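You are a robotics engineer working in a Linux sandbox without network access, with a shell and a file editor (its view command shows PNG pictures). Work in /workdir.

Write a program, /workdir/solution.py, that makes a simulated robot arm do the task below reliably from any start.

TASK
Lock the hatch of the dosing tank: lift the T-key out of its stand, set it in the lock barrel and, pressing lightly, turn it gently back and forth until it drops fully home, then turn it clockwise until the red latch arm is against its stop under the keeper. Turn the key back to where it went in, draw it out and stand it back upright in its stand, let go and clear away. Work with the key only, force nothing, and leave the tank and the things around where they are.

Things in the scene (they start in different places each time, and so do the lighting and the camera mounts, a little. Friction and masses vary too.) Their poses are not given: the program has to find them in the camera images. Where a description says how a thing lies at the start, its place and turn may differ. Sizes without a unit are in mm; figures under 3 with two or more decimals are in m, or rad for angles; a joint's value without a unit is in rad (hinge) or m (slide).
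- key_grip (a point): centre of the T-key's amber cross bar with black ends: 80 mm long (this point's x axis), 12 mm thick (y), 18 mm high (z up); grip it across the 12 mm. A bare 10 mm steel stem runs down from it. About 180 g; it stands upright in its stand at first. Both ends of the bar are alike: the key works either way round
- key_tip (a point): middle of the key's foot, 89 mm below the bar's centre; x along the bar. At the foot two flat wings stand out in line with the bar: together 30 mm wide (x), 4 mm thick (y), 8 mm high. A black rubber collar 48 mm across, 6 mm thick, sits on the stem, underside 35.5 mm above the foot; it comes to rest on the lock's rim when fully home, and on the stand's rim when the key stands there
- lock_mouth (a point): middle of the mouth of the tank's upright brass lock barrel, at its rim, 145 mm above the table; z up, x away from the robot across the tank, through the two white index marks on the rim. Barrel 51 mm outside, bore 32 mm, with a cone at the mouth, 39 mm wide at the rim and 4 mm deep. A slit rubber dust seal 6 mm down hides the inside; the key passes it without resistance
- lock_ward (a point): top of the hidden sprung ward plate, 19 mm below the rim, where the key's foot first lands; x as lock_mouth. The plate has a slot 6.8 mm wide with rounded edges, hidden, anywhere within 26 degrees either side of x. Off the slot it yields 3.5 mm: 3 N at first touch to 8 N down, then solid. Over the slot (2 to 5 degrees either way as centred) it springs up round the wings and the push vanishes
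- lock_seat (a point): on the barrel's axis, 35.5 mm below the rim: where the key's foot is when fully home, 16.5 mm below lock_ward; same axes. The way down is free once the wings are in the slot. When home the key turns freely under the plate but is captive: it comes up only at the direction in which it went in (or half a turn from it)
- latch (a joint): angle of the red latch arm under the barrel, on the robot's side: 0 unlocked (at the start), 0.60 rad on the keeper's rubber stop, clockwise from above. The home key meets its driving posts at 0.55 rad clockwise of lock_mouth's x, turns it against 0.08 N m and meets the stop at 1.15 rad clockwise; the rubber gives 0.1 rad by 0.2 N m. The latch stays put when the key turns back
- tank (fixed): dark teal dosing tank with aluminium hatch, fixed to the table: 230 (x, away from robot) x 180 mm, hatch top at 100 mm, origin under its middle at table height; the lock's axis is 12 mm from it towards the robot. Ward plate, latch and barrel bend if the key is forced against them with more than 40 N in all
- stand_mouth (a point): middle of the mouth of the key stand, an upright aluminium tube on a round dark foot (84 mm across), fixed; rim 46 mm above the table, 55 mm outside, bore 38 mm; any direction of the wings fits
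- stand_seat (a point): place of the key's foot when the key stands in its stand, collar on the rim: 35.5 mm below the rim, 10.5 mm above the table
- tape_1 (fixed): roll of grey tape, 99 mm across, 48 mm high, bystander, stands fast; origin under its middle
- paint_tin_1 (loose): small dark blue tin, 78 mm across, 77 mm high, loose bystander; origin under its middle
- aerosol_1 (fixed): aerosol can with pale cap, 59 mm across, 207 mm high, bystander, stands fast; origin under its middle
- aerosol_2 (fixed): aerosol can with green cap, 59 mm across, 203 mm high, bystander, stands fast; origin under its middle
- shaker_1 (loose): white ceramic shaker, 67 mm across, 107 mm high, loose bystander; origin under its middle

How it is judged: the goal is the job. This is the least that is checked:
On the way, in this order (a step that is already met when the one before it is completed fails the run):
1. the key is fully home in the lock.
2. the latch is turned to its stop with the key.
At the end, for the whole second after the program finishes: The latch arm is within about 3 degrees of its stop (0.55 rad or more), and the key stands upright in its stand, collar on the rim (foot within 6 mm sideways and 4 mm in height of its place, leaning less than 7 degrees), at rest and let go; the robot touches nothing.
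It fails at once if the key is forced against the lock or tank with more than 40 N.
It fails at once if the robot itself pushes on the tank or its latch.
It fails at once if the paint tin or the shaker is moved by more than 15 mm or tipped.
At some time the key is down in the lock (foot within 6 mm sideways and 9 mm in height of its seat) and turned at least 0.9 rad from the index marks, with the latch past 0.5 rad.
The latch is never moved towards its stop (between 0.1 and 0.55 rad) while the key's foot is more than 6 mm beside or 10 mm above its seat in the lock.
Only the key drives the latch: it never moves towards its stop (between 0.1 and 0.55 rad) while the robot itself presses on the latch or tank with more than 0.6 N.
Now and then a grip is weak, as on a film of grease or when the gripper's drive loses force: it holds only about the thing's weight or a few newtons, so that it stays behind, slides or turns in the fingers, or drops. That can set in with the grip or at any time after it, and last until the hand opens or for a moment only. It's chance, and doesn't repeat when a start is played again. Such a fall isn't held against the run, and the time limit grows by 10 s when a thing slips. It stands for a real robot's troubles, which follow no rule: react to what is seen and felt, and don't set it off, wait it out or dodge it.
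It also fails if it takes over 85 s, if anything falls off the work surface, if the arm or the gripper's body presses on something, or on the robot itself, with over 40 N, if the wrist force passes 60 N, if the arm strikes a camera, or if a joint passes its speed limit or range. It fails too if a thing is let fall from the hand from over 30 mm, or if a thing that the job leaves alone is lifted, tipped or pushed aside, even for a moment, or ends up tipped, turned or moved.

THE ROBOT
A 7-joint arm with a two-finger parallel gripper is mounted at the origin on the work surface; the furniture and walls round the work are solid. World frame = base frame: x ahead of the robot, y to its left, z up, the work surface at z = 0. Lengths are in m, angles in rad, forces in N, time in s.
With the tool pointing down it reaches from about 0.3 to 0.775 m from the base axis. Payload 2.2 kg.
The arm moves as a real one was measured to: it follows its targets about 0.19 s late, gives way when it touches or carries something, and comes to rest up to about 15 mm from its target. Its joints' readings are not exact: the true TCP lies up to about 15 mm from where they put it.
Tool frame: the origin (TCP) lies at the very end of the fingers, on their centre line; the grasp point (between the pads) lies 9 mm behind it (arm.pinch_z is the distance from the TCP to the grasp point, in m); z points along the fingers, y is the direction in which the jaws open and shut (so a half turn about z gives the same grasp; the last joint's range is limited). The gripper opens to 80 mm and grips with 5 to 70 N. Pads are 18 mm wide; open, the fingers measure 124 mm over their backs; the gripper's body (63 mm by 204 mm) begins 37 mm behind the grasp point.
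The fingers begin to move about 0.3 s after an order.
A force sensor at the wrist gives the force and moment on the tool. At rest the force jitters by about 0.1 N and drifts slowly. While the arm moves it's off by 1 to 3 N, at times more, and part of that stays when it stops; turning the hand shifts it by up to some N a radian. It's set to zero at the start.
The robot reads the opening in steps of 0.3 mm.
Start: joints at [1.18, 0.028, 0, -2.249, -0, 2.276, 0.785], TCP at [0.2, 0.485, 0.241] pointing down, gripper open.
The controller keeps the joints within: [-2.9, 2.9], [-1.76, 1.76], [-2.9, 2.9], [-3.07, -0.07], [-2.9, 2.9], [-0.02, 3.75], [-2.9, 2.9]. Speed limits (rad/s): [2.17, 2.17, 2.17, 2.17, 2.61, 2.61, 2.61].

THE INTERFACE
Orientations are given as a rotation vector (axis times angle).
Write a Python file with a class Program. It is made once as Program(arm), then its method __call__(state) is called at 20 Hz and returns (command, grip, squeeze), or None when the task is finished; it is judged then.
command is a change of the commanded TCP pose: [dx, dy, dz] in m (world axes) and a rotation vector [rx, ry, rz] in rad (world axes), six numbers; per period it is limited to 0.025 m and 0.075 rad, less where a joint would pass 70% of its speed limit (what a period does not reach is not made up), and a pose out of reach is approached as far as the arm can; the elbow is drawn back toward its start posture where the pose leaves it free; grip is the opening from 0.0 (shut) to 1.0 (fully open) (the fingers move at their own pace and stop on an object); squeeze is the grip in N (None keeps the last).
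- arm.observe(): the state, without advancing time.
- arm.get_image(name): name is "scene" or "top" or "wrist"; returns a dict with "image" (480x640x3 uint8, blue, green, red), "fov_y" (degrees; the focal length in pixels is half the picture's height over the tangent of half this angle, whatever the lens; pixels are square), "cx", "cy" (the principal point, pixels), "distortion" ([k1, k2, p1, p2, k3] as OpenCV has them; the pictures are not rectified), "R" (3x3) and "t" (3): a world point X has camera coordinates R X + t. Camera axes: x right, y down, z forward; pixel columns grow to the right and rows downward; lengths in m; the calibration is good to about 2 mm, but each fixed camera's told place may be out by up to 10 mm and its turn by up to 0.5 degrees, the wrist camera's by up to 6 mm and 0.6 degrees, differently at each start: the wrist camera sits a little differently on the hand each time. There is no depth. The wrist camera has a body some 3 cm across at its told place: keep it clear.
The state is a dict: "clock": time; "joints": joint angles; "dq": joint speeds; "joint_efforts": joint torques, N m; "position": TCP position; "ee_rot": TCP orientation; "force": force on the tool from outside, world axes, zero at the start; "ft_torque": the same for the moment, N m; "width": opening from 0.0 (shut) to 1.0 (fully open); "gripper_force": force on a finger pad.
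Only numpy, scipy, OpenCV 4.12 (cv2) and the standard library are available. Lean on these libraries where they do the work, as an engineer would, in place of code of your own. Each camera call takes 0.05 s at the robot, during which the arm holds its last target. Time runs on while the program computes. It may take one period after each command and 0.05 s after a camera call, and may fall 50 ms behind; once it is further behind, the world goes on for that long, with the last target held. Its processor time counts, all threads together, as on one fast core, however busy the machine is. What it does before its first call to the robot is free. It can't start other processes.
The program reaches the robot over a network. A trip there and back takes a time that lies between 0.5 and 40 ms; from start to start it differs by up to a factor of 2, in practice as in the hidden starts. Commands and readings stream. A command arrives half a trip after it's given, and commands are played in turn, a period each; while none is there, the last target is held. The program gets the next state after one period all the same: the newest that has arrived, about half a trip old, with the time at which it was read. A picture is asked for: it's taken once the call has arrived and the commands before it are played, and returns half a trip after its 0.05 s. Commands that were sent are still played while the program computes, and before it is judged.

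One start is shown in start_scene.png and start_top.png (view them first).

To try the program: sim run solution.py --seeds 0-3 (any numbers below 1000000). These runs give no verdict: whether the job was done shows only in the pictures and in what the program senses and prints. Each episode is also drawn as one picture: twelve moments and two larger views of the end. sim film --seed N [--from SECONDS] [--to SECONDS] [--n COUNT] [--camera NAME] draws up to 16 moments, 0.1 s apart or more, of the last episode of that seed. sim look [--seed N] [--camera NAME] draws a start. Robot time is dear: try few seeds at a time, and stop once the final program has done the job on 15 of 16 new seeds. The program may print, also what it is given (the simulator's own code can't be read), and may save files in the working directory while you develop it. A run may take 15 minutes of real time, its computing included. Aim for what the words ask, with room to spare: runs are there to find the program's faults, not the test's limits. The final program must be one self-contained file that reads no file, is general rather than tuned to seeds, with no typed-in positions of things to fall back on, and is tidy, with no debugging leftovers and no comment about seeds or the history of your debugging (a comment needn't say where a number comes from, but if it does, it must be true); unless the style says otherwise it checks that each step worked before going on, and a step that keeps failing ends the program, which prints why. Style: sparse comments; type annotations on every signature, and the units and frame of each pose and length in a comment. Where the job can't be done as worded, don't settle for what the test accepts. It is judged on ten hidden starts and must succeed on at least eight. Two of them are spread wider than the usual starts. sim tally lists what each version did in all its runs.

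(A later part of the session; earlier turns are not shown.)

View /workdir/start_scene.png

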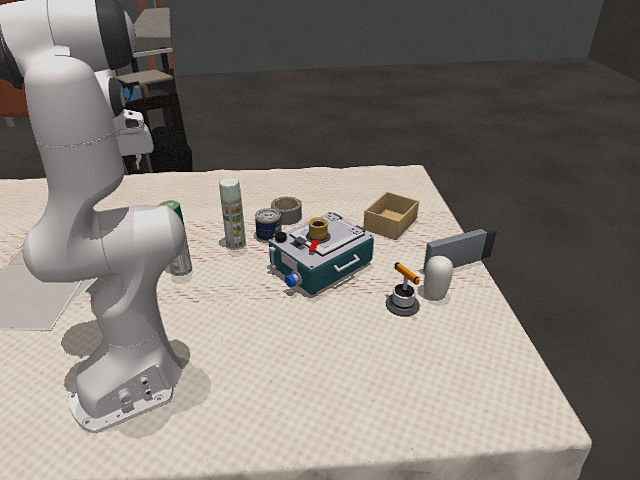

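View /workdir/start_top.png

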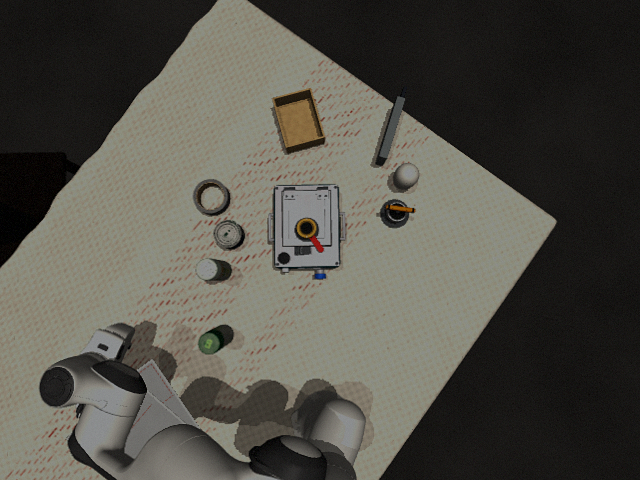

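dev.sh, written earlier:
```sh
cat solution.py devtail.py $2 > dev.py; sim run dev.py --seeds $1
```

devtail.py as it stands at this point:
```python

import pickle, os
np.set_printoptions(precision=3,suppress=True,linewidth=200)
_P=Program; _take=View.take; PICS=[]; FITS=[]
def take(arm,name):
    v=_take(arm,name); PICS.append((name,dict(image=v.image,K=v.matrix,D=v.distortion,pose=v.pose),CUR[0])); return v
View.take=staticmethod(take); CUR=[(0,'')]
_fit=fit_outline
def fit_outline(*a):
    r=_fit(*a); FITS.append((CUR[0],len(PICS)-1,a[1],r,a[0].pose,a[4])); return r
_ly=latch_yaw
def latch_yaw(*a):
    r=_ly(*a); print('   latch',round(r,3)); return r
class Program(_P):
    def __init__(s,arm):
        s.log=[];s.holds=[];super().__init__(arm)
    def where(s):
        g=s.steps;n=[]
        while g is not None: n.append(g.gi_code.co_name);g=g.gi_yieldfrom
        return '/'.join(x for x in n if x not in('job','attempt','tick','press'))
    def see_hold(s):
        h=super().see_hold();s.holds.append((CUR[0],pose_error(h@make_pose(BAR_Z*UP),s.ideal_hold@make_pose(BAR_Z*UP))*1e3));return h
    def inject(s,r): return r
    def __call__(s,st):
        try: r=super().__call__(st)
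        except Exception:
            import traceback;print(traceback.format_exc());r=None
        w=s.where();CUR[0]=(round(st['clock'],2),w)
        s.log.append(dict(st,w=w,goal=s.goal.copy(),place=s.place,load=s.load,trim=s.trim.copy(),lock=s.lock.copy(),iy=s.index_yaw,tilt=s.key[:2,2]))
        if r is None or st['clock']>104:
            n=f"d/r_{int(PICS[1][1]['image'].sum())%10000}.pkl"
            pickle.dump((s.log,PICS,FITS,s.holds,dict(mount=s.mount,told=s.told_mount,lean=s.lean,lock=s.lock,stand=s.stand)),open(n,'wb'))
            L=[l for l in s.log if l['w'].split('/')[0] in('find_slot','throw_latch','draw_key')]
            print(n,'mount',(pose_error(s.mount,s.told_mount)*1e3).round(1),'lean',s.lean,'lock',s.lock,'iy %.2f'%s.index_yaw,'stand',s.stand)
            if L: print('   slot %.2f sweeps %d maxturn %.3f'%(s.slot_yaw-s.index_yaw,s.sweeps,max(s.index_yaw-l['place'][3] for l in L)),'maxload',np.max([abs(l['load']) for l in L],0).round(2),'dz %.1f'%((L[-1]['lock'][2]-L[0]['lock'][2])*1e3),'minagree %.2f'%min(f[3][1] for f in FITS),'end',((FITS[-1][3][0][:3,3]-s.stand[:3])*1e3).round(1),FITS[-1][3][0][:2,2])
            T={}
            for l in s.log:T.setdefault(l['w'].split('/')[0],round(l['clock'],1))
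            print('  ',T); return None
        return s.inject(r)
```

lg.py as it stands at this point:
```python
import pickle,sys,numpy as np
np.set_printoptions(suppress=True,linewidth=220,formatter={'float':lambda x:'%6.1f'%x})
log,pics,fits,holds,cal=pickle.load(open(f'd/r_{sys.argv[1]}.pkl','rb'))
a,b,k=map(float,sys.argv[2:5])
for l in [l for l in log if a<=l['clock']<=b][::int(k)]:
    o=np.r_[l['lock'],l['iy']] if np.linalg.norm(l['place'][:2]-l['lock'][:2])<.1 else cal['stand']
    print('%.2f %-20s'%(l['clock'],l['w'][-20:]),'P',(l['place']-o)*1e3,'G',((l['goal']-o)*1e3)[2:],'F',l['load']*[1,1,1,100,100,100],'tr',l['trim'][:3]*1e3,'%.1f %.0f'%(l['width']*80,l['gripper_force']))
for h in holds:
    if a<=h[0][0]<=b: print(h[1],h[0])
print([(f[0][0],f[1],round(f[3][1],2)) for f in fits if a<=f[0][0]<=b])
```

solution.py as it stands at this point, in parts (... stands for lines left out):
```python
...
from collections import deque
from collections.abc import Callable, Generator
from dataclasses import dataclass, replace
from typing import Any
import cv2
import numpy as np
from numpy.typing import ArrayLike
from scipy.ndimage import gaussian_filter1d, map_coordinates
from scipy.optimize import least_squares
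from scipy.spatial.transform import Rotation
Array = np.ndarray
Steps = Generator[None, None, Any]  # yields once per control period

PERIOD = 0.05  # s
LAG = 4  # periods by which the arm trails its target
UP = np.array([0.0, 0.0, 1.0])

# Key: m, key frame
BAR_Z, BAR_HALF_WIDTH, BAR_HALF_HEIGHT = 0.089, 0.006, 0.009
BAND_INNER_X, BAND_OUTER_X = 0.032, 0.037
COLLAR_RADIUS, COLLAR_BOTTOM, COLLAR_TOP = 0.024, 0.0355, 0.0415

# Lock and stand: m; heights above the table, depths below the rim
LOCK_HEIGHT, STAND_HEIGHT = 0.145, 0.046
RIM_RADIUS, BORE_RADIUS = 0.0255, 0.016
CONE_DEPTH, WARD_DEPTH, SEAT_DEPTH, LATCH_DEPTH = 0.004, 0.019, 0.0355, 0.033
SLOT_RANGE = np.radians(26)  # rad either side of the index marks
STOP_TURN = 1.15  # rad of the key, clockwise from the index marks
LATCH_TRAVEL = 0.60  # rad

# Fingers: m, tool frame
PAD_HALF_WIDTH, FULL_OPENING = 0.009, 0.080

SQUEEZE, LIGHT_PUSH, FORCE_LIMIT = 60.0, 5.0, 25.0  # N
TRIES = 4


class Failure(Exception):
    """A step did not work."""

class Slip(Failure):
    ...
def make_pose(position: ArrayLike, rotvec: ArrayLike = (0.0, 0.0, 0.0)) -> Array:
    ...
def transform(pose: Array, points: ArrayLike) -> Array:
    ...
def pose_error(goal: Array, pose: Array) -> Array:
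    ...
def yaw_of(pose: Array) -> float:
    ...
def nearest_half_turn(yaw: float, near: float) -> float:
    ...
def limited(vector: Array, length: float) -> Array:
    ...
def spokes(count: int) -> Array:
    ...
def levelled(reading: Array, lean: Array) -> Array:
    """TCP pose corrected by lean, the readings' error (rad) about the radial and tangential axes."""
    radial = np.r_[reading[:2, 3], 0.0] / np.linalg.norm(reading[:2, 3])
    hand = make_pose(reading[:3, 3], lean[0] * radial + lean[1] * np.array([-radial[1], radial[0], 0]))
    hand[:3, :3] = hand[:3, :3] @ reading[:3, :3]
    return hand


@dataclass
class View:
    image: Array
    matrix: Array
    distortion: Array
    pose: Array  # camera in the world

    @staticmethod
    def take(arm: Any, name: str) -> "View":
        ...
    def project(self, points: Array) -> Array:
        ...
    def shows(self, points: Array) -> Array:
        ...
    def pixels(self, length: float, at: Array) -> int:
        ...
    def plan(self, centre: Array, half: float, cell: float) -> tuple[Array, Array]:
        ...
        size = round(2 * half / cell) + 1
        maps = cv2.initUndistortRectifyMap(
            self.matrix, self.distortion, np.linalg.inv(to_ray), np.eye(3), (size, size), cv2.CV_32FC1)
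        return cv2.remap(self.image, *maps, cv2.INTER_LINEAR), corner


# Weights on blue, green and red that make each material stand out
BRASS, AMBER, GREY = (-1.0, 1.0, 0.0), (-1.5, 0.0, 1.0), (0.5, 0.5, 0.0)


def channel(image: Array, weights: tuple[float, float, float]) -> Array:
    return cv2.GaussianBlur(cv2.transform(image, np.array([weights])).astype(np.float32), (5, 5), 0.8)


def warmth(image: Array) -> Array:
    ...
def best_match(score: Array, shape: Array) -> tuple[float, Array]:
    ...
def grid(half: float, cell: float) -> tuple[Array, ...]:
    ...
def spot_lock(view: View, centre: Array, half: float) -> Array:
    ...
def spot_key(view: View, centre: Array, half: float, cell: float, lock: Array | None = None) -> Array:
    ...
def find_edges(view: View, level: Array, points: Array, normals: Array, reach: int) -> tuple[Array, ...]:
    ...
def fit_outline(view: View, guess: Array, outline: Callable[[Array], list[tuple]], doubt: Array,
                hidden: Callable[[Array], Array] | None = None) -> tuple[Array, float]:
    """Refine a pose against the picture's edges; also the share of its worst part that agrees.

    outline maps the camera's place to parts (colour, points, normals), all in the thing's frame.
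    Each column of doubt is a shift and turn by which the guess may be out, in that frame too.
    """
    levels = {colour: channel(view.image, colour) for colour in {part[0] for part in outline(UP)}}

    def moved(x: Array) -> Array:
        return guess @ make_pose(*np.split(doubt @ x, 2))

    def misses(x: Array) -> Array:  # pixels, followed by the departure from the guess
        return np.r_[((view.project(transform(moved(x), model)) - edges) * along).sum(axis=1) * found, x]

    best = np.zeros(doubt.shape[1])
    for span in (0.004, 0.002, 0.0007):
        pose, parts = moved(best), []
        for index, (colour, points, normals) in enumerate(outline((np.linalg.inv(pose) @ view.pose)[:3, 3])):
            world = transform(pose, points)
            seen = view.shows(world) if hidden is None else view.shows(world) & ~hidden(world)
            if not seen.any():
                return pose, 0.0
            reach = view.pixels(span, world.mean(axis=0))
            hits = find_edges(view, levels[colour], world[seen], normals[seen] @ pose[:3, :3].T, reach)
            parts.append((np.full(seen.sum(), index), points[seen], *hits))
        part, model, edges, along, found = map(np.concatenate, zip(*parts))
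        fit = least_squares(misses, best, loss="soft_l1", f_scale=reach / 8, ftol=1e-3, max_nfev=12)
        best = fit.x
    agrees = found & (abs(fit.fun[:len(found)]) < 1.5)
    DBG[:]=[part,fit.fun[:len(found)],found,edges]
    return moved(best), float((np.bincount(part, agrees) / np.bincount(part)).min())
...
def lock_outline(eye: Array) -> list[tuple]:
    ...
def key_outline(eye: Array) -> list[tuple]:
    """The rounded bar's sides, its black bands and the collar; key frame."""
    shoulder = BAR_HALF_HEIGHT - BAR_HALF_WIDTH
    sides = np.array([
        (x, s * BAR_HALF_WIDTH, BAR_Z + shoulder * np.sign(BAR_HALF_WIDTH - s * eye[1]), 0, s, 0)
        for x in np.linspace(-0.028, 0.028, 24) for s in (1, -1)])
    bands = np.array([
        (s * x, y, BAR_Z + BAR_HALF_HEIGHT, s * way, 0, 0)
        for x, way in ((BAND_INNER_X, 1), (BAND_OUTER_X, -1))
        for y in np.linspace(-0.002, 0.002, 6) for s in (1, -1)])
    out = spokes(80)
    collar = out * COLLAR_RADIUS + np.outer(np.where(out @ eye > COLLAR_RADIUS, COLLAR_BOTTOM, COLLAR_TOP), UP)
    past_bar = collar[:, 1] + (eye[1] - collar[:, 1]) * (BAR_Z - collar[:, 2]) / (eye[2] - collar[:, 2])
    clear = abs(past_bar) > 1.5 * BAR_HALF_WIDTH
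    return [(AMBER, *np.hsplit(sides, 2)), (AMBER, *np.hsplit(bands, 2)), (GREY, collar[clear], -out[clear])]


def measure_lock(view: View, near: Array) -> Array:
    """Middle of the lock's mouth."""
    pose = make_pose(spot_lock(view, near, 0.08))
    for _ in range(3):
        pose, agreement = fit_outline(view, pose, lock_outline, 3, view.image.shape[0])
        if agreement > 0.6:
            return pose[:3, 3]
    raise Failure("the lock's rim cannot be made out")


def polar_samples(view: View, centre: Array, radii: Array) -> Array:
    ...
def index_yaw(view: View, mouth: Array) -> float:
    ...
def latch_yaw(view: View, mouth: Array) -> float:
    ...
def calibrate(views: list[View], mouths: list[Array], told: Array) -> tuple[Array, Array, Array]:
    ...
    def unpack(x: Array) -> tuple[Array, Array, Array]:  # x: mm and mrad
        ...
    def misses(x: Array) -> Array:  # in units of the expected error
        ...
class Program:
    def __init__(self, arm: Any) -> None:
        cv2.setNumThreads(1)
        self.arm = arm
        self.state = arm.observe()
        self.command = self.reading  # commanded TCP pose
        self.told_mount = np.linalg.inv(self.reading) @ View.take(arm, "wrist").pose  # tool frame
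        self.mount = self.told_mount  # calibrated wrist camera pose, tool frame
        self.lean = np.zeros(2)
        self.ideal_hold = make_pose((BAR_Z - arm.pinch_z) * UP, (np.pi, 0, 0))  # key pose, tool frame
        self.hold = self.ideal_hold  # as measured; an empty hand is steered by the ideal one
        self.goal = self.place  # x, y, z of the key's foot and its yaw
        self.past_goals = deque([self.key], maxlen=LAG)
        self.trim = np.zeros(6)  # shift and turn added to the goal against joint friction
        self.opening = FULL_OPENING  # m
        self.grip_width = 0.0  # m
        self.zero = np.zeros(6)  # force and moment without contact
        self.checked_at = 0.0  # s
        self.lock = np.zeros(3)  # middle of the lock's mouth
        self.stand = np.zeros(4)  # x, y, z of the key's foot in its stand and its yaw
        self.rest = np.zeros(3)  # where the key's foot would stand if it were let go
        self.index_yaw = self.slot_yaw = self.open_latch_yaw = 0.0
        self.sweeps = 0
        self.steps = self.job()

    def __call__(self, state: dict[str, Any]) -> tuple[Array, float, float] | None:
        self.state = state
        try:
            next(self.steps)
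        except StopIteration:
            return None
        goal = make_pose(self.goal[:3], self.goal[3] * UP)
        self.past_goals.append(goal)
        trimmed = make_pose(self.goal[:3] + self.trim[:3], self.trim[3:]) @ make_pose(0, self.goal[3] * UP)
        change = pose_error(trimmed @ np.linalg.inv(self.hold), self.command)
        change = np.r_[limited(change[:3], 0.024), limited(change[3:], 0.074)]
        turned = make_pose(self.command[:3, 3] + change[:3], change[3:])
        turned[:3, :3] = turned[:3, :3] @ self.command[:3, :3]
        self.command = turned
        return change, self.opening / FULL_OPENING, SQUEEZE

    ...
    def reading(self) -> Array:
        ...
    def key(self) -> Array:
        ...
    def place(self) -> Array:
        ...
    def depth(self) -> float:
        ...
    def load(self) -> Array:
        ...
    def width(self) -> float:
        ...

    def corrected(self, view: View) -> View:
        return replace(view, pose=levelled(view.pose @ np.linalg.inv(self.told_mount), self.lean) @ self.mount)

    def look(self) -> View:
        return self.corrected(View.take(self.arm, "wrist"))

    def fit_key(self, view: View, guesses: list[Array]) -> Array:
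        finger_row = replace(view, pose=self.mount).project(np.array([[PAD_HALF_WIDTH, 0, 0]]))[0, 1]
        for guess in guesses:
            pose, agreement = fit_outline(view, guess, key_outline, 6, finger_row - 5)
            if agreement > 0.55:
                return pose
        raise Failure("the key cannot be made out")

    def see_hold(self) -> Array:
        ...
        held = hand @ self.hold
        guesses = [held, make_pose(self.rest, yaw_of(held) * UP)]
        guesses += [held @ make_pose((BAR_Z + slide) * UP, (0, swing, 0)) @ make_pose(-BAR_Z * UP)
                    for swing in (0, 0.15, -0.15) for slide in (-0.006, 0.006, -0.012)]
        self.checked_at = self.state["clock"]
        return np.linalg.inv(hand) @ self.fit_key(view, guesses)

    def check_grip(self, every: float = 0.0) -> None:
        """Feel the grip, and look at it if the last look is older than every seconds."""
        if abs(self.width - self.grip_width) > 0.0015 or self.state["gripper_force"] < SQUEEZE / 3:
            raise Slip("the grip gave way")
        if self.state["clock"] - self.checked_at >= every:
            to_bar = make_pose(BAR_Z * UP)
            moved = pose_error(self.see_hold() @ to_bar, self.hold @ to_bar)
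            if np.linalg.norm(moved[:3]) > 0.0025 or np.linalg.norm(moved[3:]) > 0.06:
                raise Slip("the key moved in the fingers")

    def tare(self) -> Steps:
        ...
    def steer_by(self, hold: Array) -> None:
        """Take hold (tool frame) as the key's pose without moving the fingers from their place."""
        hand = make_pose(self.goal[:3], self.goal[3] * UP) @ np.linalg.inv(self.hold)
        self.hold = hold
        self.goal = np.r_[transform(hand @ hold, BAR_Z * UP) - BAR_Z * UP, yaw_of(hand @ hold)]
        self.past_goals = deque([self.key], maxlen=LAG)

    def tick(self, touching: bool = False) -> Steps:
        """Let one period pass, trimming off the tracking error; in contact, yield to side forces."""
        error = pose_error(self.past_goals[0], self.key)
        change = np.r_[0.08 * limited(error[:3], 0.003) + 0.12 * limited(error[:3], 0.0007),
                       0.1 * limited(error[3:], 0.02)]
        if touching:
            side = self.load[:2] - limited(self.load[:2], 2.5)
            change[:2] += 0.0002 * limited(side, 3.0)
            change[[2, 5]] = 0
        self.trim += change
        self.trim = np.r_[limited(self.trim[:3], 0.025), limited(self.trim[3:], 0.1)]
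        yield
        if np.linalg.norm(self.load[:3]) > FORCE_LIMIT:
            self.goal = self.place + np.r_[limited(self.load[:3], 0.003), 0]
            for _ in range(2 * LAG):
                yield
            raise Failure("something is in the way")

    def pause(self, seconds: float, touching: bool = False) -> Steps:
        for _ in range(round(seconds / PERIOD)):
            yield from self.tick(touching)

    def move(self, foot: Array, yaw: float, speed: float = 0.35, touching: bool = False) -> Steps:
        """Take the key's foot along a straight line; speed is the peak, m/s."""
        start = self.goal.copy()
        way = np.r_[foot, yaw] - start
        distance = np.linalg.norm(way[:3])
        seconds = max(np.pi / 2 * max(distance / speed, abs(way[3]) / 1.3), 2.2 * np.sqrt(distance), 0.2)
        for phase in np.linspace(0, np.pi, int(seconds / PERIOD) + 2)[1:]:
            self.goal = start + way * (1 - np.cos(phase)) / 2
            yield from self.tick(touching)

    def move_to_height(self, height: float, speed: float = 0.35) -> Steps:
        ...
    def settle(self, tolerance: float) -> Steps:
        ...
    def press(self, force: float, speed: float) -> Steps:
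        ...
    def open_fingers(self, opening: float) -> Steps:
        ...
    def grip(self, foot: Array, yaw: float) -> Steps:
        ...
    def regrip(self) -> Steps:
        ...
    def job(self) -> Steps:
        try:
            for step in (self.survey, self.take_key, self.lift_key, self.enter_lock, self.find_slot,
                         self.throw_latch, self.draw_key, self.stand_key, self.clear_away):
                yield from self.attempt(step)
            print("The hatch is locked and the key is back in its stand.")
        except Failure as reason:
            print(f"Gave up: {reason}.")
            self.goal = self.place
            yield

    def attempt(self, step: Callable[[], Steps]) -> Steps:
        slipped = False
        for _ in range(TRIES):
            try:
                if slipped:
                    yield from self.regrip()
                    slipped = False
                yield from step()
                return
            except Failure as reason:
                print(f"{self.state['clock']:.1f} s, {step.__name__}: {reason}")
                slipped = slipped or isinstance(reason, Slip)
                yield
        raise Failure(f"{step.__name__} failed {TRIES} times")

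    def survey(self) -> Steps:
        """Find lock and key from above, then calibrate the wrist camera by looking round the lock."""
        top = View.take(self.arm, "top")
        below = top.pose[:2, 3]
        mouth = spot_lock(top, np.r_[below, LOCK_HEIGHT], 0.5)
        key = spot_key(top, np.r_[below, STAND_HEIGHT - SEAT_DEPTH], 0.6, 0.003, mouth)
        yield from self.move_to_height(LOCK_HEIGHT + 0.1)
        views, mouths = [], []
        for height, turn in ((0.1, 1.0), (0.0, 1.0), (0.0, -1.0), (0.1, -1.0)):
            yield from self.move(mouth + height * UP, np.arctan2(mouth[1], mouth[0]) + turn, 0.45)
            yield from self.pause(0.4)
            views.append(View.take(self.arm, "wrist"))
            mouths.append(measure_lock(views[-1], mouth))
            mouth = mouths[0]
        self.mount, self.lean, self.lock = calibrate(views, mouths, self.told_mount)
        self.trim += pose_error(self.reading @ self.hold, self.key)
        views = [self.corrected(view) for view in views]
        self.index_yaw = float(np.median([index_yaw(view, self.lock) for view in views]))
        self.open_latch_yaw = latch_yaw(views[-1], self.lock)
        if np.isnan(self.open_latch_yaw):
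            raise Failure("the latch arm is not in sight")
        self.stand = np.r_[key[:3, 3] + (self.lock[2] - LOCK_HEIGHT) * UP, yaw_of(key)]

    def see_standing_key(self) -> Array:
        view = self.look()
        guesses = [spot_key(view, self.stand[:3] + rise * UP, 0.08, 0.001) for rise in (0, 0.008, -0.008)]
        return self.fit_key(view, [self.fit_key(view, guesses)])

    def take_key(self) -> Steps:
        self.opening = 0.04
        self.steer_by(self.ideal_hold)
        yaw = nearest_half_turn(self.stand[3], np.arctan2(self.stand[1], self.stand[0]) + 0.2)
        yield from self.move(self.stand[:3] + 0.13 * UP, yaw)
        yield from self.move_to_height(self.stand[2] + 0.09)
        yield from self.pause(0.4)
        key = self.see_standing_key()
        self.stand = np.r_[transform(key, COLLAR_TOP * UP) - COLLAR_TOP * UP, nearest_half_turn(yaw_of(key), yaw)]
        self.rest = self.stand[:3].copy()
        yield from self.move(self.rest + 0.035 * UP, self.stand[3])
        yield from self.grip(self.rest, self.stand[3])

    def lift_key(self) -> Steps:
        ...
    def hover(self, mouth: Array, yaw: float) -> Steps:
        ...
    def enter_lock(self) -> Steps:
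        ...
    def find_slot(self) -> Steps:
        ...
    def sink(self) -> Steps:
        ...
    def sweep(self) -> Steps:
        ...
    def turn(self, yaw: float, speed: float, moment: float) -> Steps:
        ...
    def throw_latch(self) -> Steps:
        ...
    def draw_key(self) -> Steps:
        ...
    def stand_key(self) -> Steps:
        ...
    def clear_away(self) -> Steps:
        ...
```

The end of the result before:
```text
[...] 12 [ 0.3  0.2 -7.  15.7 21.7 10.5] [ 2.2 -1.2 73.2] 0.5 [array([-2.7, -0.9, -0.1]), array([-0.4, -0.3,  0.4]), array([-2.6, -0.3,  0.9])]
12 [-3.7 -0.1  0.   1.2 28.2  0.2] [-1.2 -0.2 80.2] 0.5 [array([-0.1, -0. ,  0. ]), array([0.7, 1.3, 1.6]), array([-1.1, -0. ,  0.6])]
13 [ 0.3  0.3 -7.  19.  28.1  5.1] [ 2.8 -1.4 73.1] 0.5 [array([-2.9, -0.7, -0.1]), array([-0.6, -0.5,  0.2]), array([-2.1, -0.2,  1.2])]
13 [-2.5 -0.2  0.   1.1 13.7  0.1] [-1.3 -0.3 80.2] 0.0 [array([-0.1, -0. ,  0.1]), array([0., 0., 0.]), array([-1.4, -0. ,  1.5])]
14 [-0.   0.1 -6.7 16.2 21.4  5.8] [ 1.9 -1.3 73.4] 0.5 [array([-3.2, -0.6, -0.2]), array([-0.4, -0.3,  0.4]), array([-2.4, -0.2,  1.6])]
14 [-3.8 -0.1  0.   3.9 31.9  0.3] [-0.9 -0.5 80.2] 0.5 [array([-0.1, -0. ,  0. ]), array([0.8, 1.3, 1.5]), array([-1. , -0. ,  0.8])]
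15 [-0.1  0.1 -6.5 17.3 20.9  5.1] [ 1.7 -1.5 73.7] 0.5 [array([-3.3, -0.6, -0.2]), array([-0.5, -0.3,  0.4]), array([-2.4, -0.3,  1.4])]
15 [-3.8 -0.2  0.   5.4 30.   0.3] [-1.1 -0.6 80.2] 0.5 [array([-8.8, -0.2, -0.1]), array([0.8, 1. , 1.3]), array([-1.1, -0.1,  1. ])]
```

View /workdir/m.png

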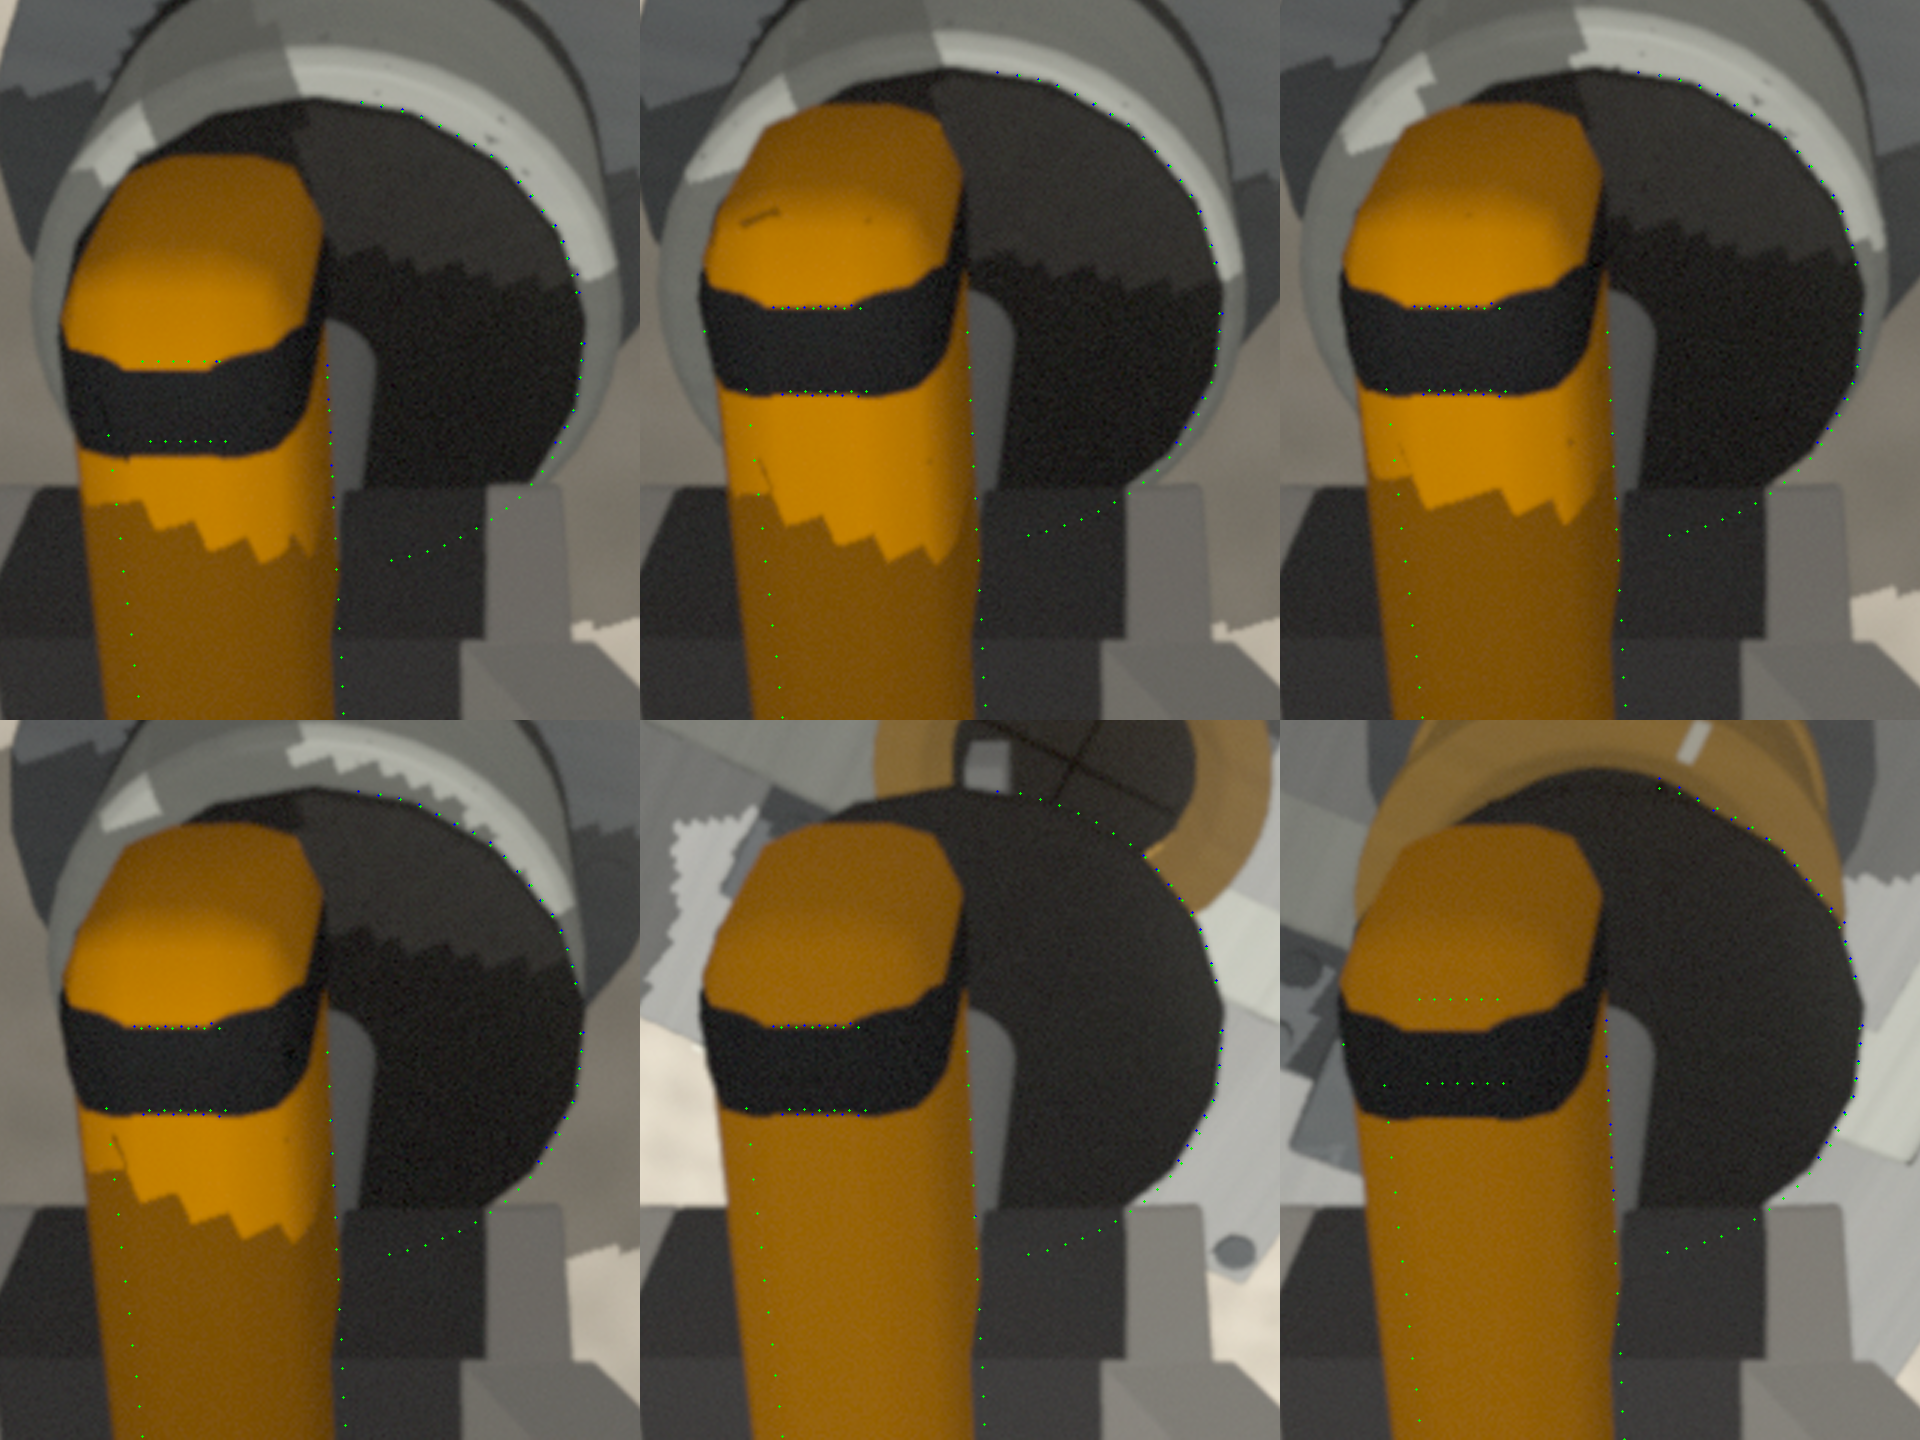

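```bash
cd /workdir; python3 - <<'E'
s=open('solution.py').read()
a=s.index('    shoulder = BAR');b=s.index('    bands = np')
s=s[:a]+'''    across = np.array([0, eye[2] - BAR_Z, -eye[1]]) / np.hypot(eye[2] - BAR_Z, eye[1])
    corner = np.sign(across) * (np.array([0, BAR_HALF_WIDTH, BAR_HALF_HEIGHT]) - BAR_ROUNDING)
    sides = np.array([np.r_[(x, 0, BAR_Z) + s * (corner + BAR_ROUNDING * across), s * across]
                      for x in np.linspace(-0.028, 0.028, 28) for s in (1, -1)])
'''+s[b:]
s=s.replace("BAND_INNER_X, BAND_OUTER_X = 0.032, 0.037","BAR_ROUNDING, BAND_INNER_X, BAND_OUTER_X = 0.0035, 0.032, 0.037")
open('solution.py','w').write(s)
E
cat > t8.py <<'E'
exec(open('t7.py').read().split('out=[]')[0])
import solution as S
hand=[f for f in fits if f[1]==9][-1][4]@np.linalg.inv(cal['mount'])
for rr,bi,bo,cr in [(3,32,37.3,23.8),(4,32,37.3,23.8),(4.5,32,37.3,23.8),(4,31.7,37.1,23.8),(4,32.3,37.6,23.8),(4,32,37.3,24)]:
  S.BAR_ROUNDING,S.BAND_INNER_X,S.BAND_OUTER_X,S.COLLAR_RADIUS=rr/1e3,bi/1e3,bo/1e3,cr/1e3;print(rr,bi,bo,cr)
  for i in (6,8,9,11,12,14):
    d=pics[i][1];f=[f for f in fits if f[1]==i][-1];v=View(d['image'],d['K'],d['D'],cal['mount'] if i>8 else np.linalg.inv(hand)@f[4])
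    fr=v.project(np.array([[.009,0,0]]))[0,1]
    hid=lambda P:(P[:,0]<.012)&(v.project(P)[:,1]>fr-10)
    if i>8:
        p,a=fit_outline(v,ideal@make_pose((-.003,0,0)),key_outline,dbt(3,.3,3,3,30,3),hid)
    else:
        g=np.linalg.inv(hand)@f[3][0];p,a=fit_outline(v,g@make_pose(0,(0,0,np.pi*(g[0,0]<0))),key_outline,dbt(5,5,5,50,50,50))
    k,r,ok,e=DBG
    print('  ',i,pose_error(p@B,ideal@B)*1e3,p[:3,3]*1e3,round(a,2),*[np.percentile(np.r_[0,r[ok&(k==j)]],[10,50,90]) for j in range(3)])
E
python3 t8.py
```

```text
3 32 37.3 23.8
   6 [-2.9 -1.3  0.  19.5 21.8 -1.9] [-1.  -3.  80.2] 1.0 [-0.   0.1  0.4] [-0.5 -0.3 -0.2] [-0.2  0.1  0.7]
   8 [-2.6  0.4 -0.2 15.7 24.4  0.1] [-0.4 -1.  80. ] 1.0 [0.1 0.2 0.4] [-0.6 -0.3  0.1] [-0.6 -0.1  0.7]
   9 [-3.1 -0.3 -1.3 -1.1 30.6 -0. ] [-0.4 -0.2 78.8] 0.96 [-0.4  0.1  0.4] [-0.4 -0.1 -0. ] [-1.   0.1  0.8]
   11 [-3.  -0.2 -1.5 -3.2 30.7 -0.2] [-0.3  0.  78.7] 1.0 [-0.3  0.1  0.4] [-0.2 -0.2 -0. ] [-0.9  0.2  0.6]
   12 [-2.8 -0.2 -1.6 -1.  33.7 -0.3] [ 0.2 -0.1 78.5] 0.72 [-0.2  0.2  0.8] [-0.2  0.   0.1] [-0.8  0.2  0.7]
   14 [-3.  -0.3 -1.5 -0.4 34.9 -0.1] [ 0.1 -0.2 78.7] 0.92 [-0.2  0.   0.4] [-0.1  0.   0.1] [-0.9  0.   1. ]
4 32 37.3 23.8
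   6 [-2.9 -1.3 -0.1 20.5 21.8 -2. ] [-1.  -3.1 80.1] 1.0 [-0.1  0.1  0.3] [-0.5 -0.3 -0.1] [-0.2  0.1  0.7]
   8 [-2.6  0.4 -0.2 14.3 24.6  0.2] [-0.4 -0.9 79.9] 1.0 [-0.   0.1  0.3] [-0.5 -0.3  0.1] [-0.6 -0.1  0.7]
   9 [-2.6 -0.2 -2.4  0.8 28.1  0.9] [-0.1 -0.2 77.8] 0.88 [-0.9 -0.6 -0.1] [-0.6 -0.4 -0.1] [-1.6 -0.1  0.7]
   11 [-2.3 -0.1 -2.7  0.4 28.3  0.8] [ 0.2 -0.1 77.5] 0.88 [-0.8 -0.4  0. ] [-0.5 -0.4 -0.1] [-1.4 -0.1  0.6]
   12 [-2.2 -0.1 -2.6  1.  32.3  1. ] [ 0.6 -0.2 77.5] 0.72 [-0.9 -0.3  0.1] [-0.4 -0.2 -0. ] [-1.1 -0.   0.5]
   14 [-2.3 -0.2 -2.7  2.4 33.2  1.2] [ 0.6 -0.4 77.5] 0.84 [-0.6 -0.5 -0. ] [-0.4 -0.2 -0. ] [-1.3 -0.1  1.2]
4.5 32 37.3 23.8
   6 [-2.9 -1.2 -0.1 21.  21.8 -2. ] [-1.  -3.1 80.1] 1.0 [-0.1  0.   0.3] [-0.5 -0.3 -0.1] [-0.2  0.1  0.7]
   8 [-2.5  0.4 -0.3 13.6 24.8  0.3] [-0.3 -0.8 79.9] 1.0 [-0.1  0.   0.2] [-0.5 -0.3  0. ] [-0.6 -0.1  0.6]
   9 [-2.3 -0.2 -2.8  1.1 27.4  1.1] [ 0.1 -0.3 77.4] 0.84 [-1.2 -1.  -0.1] [-0.6 -0.5 -0.2] [-1.7 -0.1  0.8]
   11 [-2.1 -0.1 -3.1  0.7 27.6  0.9] [ 0.3 -0.1 77.1] 0.88 [-1.  -0.8 -0. ] [-0.6 -0.5 -0.2] [-1.5 -0.1  0.6]
   12 [-1.9 -0.  -3.2  2.5 32.   1.4] [ 0.9 -0.3 77. ] 0.72 [-1.  -0.7  0. ] [-0.5 -0.3 -0.1] [-1.2 -0.1  0.4]
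   14 [-2.1 -0.1 -3.1  3.4 32.7  1.1] [ 0.8 -0.4 77. ] 0.84 [-1.2 -0.8 -0.1] [-0.5 -0.3 -0.1] [-1.4 -0.2  1.2]
4 31.7 37.1 23.8
   6 [-2.7 -1.3 -0.6 20.3 19.9 -1.9] [-0.9 -3.1 79.6] 1.0 [-0.   0.1  0.4] [-0.8 -0.4 -0.1] [-0.4 -0.   0.6]
   8 [-2.3  0.4 -0.8 15.2 22.   0.2] [-0.4 -0.9 79.4] 1.0 [-0.   0.1  0.3] [-1.  -0.3  0.1] [-0.8 -0.2  0.5]
   9 [-2.4 -0.2 -2.3  0.4 25.2  0.8] [-0.2 -0.2 77.8] 0.88 [-0.9 -0.6 -0.1] [-0.8 -0.7 -0.3] [-1.6 -0.1  0.8]
   11 [-2.2 -0.1 -2.7  0.1 25.3  0.6] [ 0.  -0.1 77.5] 0.88 [-0.9 -0.5 -0. ] [-0.8 -0.7 -0.3] [-1.4 -0.1  0.6]
   12 [-2.1 -0.1 -2.5  0.5 29.8  0.7] [ 0.5 -0.2 77.7] 0.72 [-1.  -0.3  0. ] [-0.7 -0.4 -0.2] [-1.2 -0.   0.4]
   14 [-2.3 -0.2 -2.4  1.  30.6  0.9] [ 0.4 -0.3 77.7] 0.84 [-0.8 -0.7 -0.1] [-0.6 -0.5 -0.2] [-1.3 -0.1  1.2]
4 32.3 37.6 23.8
   6 [-3.2 -1.2  0.8 21.  24.4 -2. ] [-1.1 -3.1 80.9] 1.0 [-0.1  0.   0.2] [-0.6 -0.2  0.1] [-0.   0.3  0.8]
   8 [-2.9  0.3  0.6 13.4 28.   0.4] [-0.4 -0.9 80.7] 1.0 [-0.1  0.   0.2] [-0.5 -0.2 -0. ] [-0.3  0.1  0.8]
   9 [-2.8 -0.2 -2.3  0.9 32.2  1. ] [ 0.1 -0.2 77.9] 0.88 [-0.9 -0.5 -0. ] [-0.5 -0.3 -0.1] [-1.5 -0.1  0.7]
   11 [-2.5 -0.1 -2.6  0.4 32.4  0.8] [ 0.4 -0.1 77.5] 0.92 [-0.8 -0.5  0. ] [-0.5 -0.4 -0.1] [-1.3 -0.   0.6]
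   12 [-2.4 -0.1 -2.6  1.1 35.9  1.1] [ 0.8 -0.2 77.5] 0.72 [-0.9 -0.3  0.2] [-0.4 -0.2 -0. ] [-1.1 -0.   0.4]
   14 [-2.5 -0.1 -2.6  2.6 37.1  1.3] [ 0.8 -0.4 77.5] 0.84 [-0.6 -0.5  0. ] [-0.3 -0.2 -0. ] [-1.3 -0.1  1.1]
4 32 37.3 24
   6 [-3.1 -1.3  0.4 20.9 21.  -2. ] [-1.2 -3.1 80.6] 1.0 [-0.1  0.   0.3] [-0.6 -0.2  0. ] [-0.6 -0.2  0.3]
   8 [-2.7  0.4  0.1 15.5 22.6  0.1] [-0.7 -1.  80.3] 1.0 [-0.1  0.   0.2] [-0.6 -0.2  0.2] [-1.  -0.4  0.3]
   9 [-2.8 -0.3 -2.1  1.8 27.1  1.2] [-0.4 -0.4 78.1] 0.84 [-1.  -0.8 -0.1] [-0.5 -0.3 -0. ] [-1.8 -0.1  0.8]
   11 [-2.5 -0.2 -2.4  1.3 27.5  1.2] [-0.1 -0.3 77.8] 0.84 [-0.8 -0.7 -0. ] [-0.4 -0.4 -0. ] [-1.6 -0.1  0.6]
   12 [-2.3 -0.1 -2.6  4.4 32.6  1.4] [ 0.6 -0.5 77.6] 0.72 [-0.9 -0.4  0.1] [-0.4 -0.2 -0. ] [-1.2 -0.   0.4]
   14 [-2.4 -0.2 -2.6  5.8 32.   1.4] [ 0.5 -0.7 77.5] 0.8 [-0.8 -0.6 -0. ] [-0.3 -0.2 -0. ] [-1.5 -0.2  1.1]
```

```bash
cd /workdir; cat > ed.py <<'E'
s=open('solution.py').read()
def rep(a,b):
    global s
    assert s.count(a)==1,(s.count(a),a); s=s.replace(a,b)
def sec(a,b,c):
    global s
    i=s.index(a);j=s.index(b,i) if b else len(s);s=s[:i]+c+s[j:]
def save(): open('solution.py','w').write(s)
E
python3 - <<'E'
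from ed import *
rep("    DBG[:]=[part,fit.fun[:len(found)],found,edges]\n","");rep("DBG=[]\n","\n")
rep("= 0.0035, 0.032","= 0.003, 0.032");rep("= 0.024, 0.0355","= 0.0238, 0.0355")
rep("(0.5, 0.5, 0.0)","(0.0, 0.3, 0.7)")
rep("SQUEEZE, LIGHT_PUSH, FORCE_LIMIT = 60.0, 5.0, 25.0  # N",'''# Arm: links as modified Denavit-Hartenberg a (m), d (m), alpha (quarter turns), and a servo model
LINKS = ((0, 0.333, 0), (0, 0, -1), (0, 0.316, 1), (0.0825, 0, 1), (-0.0825, 0.384, -1), (0, 0, 1),
         (0.088, 0.107, 1))
JOINT_STIFFNESS = np.diag([40.0, 30, 50, 25, 35, 25, 10])  # N m/rad
FLANGE_STIFFNESS = np.diag([400.0, 400, 400, 15, 15, 15])  # N/m, N m/rad
JOINT_FRICTION = np.array([0.5, 1.0, 0.5, 0.7, 0.75, 0.78, 0.33])  # N m
SENSOR_TO_FOOT = 0.25  # m, lever of a side force on the held key's foot

SQUEEZE, KEY_WEIGHT, LIGHT_PUSH, FORCE_LIMIT = 60.0, 1.8, 5.0, 25.0  # N''')
rep('''@dataclass
class View''','''def jacobians(joints: Array, point: Array) -> tuple[Array, Array]:
    """Jacobians (world axes) of the flange and of a point carried by the hand."""
    frames = [np.eye(4)]
    for (a, d, alpha), angle in zip(LINKS, joints):
        link = make_pose((a, 0, 0), (alpha * np.pi / 2, 0, 0)) @ make_pose(d * UP, angle * UP)
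        frames.append(frames[-1] @ link)
    axes, origins = np.array(frames)[1:, :3, 2], np.array(frames)[1:, :3, 3]
    return tuple(np.c_[np.cross(axes, at - origins), axes].T for at in (origins[-1], point))


def upright(place: Array) -> Array:
    """Pose for x, y, z and yaw."""
    return make_pose(place[:3], place[3] * UP)


def bar_doubt(shift: ArrayLike, turn: ArrayLike) -> Array:
    """Likely shifts (m) and turns (rad) about the bar's centre, as columns in the key frame."""
    doubt = np.diag(np.r_[shift, turn])
    doubt[:3] += np.cross(BAR_Z * UP, doubt[3:].T).T
    return doubt


LOCK_DOUBT = np.diag([0.01, 0.01, 0.01, 0.03, 0.03, 0])[:, :5]
FREE_KEY_DOUBT = bar_doubt((0.01, 0.01, 0.01), (0.05, 0.05, 0.05))
HELD_KEY_DOUBT = bar_doubt((0.004, 0.0003, 0.004), (0.003, 0.05, 0.003))


@dataclass
class View''')
rep("lock_outline, 3, view.image.shape[0])","lock_outline, LOCK_DOUBT)")
sec("        self.past_goals = deque","        self.opening = FULL",'''        self.past_goals = deque([(0.0, self.place)], maxlen=2 * LAG)  # with the times they were set
        self.trim = np.zeros(7)  # integral action, in units of each joint's friction
        self.touching = False  # whether height and yaw are left to give way
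''')
sec("        goal = make_pose(self.goal[:3], self.goal[3] * UP)\n","    # Sensing",'''        change = pose_error(upright(self.goal) @ np.linalg.inv(self.hold), self.command) + self.lead()
        change = np.r_[limited(change[:3], 0.024), limited(change[3:], 0.074)]
        self.command[:3, 3] += change[:3]
        self.command[:3, :3] = cv2.Rodrigues(change[3:])[0] @ self.command[:3, :3]
        self.past_goals.append((state["clock"], self.goal.copy()))
        return change, self.opening / FULL_OPENING, SQUEEZE

    def lead(self) -> Array:
        """Shift and turn of the TCP's target that make up for joint friction and the key's weight."""
        key, cutoff = self.key, self.state["clock"] - (LAG - 0.5) * PERIOD
        due = next((goal for time, goal in reversed(self.past_goals) if time < cutoff), self.past_goals[0][1])
        error = pose_error(upright(due), key)
        speed = pose_error(upright(self.goal), upright(self.past_goals[-1][1])) / PERIOD
        at_flange, at_foot = jacobians(self.state["joints"], key[:3, 3])
        give = at_foot @ np.linalg.inv(JOINT_STIFFNESS + at_flange.T @ FLANGE_STIFFNESS @ at_flange)
        lift = give @ at_foot[2]  # per N upwards
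        lead = KEY_WEIGHT * lift * (self.state["gripper_force"] > 1)
        if self.touching:
            lead += error[2] * (lift / lift[2] - np.eye(6)[2])  # keeps the push vertical
            side = np.cross(UP, self.load[3:])[:2] / SENSOR_TO_FOOT
            error[:2] += 0.001 * (side - limited(side, 1.0))
            error[[2, 5]] = 0
        joint_error, joint_speed = np.array([error, speed]) @ np.linalg.pinv(at_foot).T
        if abs(joint_speed[:6]).max() < 0.1 and abs(self.state["dq"][:6]).max() < 0.1:
            self.trim = np.clip(self.trim + 1.2 * PERIOD * np.clip(joint_error / 0.004, -1, 1), -2, 2)
        urge = 0.85 * np.clip((joint_error + 0.25 * joint_speed) / 0.0015, -1, 1) + self.trim
        lead += give @ (JOINT_FRICTION * urge)
        lead[:3] += np.cross(lead[3:], self.state["position"] - key[:3, 3])
        return lead

''')
sec("    def fit_key","    def check_grip",'''    def fit_key(self, view: View, guesses: list[Array], doubt: Array) -> Array:
        hand = view.pose @ np.linalg.inv(self.mount)
        finger_row = view.project(transform(hand, [(PAD_HALF_WIDTH, 0, 0)]))[0, 1]

        def behind_fingers(points: Array) -> Array:
            ahead = (points - hand[:3, 3]) @ hand[:3, 0]
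            return (ahead < PAD_HALF_WIDTH + 0.003) & (view.project(points)[:, 1] > finger_row - 10)

        for guess in guesses:
            pose, agreement = fit_outline(view, guess, key_outline, doubt, behind_fingers)
            if agreement > 0.6:
                return pose
        raise Slip("the key is not seen where it should be")

    def see_hold(self) -> Array:
        """Pose of the key at or near the fingers, tool frame."""
        view = self.look()
        self.checked_at = self.state["clock"]
        hand = view.pose @ np.linalg.inv(self.mount)
        # Between the pads the key can only slide and swing in their plane.
        (along, _, up), (tip, _, _) = (np.linalg.inv(self.ideal_hold) @ self.hold)[:3, [3, 2]].T
        held = hand @ self.ideal_hold @ make_pose((along, 0, up), (0, np.arcsin(tip), 0))
        guesses = [held @ make_pose((BAR_Z + slide) * UP, (0, swing, 0)) @ make_pose(-BAR_Z * UP)
                   for swing in (0, 0.15, -0.15) for slide in (0, -0.007, 0.007, -0.014)]
        if self.opening == 0:
            return np.linalg.inv(hand) @ self.fit_key(view, guesses, HELD_KEY_DOUBT)
        guesses.insert(1, make_pose(self.rest, yaw_of(held) * UP))
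        return np.linalg.inv(hand) @ self.fit_key(view, guesses, FREE_KEY_DOUBT)

''')
rep("> 0.0025 or np.linalg.norm(moved[3:]) > 0.06","> 0.002 or np.linalg.norm(moved[3:]) > 0.05")
sec("        hand = make_pose(self.goal[:3], self.goal[3] * UP) @ np.l","        if np.linalg.norm(self.load[:3]) > F",'''        key = upright(self.goal) @ np.linalg.inv(self.hold) @ hold
        shift = np.r_[transform(key, BAR_Z * UP) - BAR_Z * UP, yaw_of(key)] - self.goal
        self.hold = hold
        self.goal += shift
        for _, goal in self.past_goals:
            goal += shift

    def tick(self, touching: bool = False) -> Steps:
        """Let one period pass; back off from a hard contact."""
        self.touching = touching
        yield
''')
sec("        seconds = max(np.pi","            yield from self.tick(touching)",'''        seconds = max(1.875 * max(distance / speed, abs(way[3]) / 1.4), 3 * np.sqrt(distance), 0.2)
        for u in np.linspace(0, 1, int(seconds / PERIOD) + 2)[1:]:
            self.goal = start + way * u ** 3 * (10 - 15 * u + 6 * u ** 2)
''')
rep("        self.trim += pose_error(self.reading @ self.hold, self.key)\n","")
rep("return self.fit_key(view, [self.fit_key(view, guesses)])","return self.fit_key(view, guesses, FREE_KEY_DOUBT)")
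rep("self.take_key, self.lift_key","self.find_key, self.take_key, self.lift_key")
rep("def take_key(self) -> Steps:\n        self.opening = 0.04\n        self.steer_by(self.ideal_hold)\n","def find_key(self) -> Steps:\n        self.opening = 0.04\n")
rep("        yield from self.grip(self.rest, self.stand[3])","\n    def take_key(self) -> Steps:\n        yield from self.grip(self.rest, self.stand[3])")
rep("slipped or isinstance(reason, Slip)","slipped or (isinstance(reason, Slip) and self.opening == 0)")
save()
E
sed -i 's/r,a\[0\].pose,a\[4\]))/r,a[0].pose,a[3].shape[1]))/' devtail.py
sed -i "s/'tr',l\['trim'\]\[:3\]\*1e3/'tilt',l['tilt']*1e3/" lg.py
sh dev.sh 1
```

```text
seed 1: ran (49.21 s, 0.39 s of it while the program computed)
  peaks (forces smoothed over 0.04 s; joint_speed as a share of its limit): {'wrist_N': 4.21, 'joint_speed': 0.55}
  printed:
       latch 3.971
       latch 3.39
    The hatch is locked and the key is back in its stand.
    d/r_6150.pkl mount [ 2.9  4.   2.7  0.8 -1.  -0.7] lean [0.039 0.005] lock [ 0.546 -0.016  0.144] iy 0.19 stand [ 0.566 -0.278  0.008 -0.299]
       slot 0.45 sweeps 0 maxturn 1.199 maxload [3.66 2.78 5.28 0.47 0.75 0.33] dz -1.5 minagree 0.17 end [ 1.3  0.3 -0.6] [-0.033 -0.001]
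       {'survey': 0.1, 'find_key': 10.1, 'take_key': 13.7, 'lift_key': 16.6, 'enter_lock': 18.0, 'find_slot': 24.0, 'throw_latch': 27.0, 'draw_key': 32.1, 'stand_key': 37.8, 'clear_away': 45.5, '': 47.6}
seed 1 drawn, picture: /workdir/pics/film_5_1.png
1 run
```

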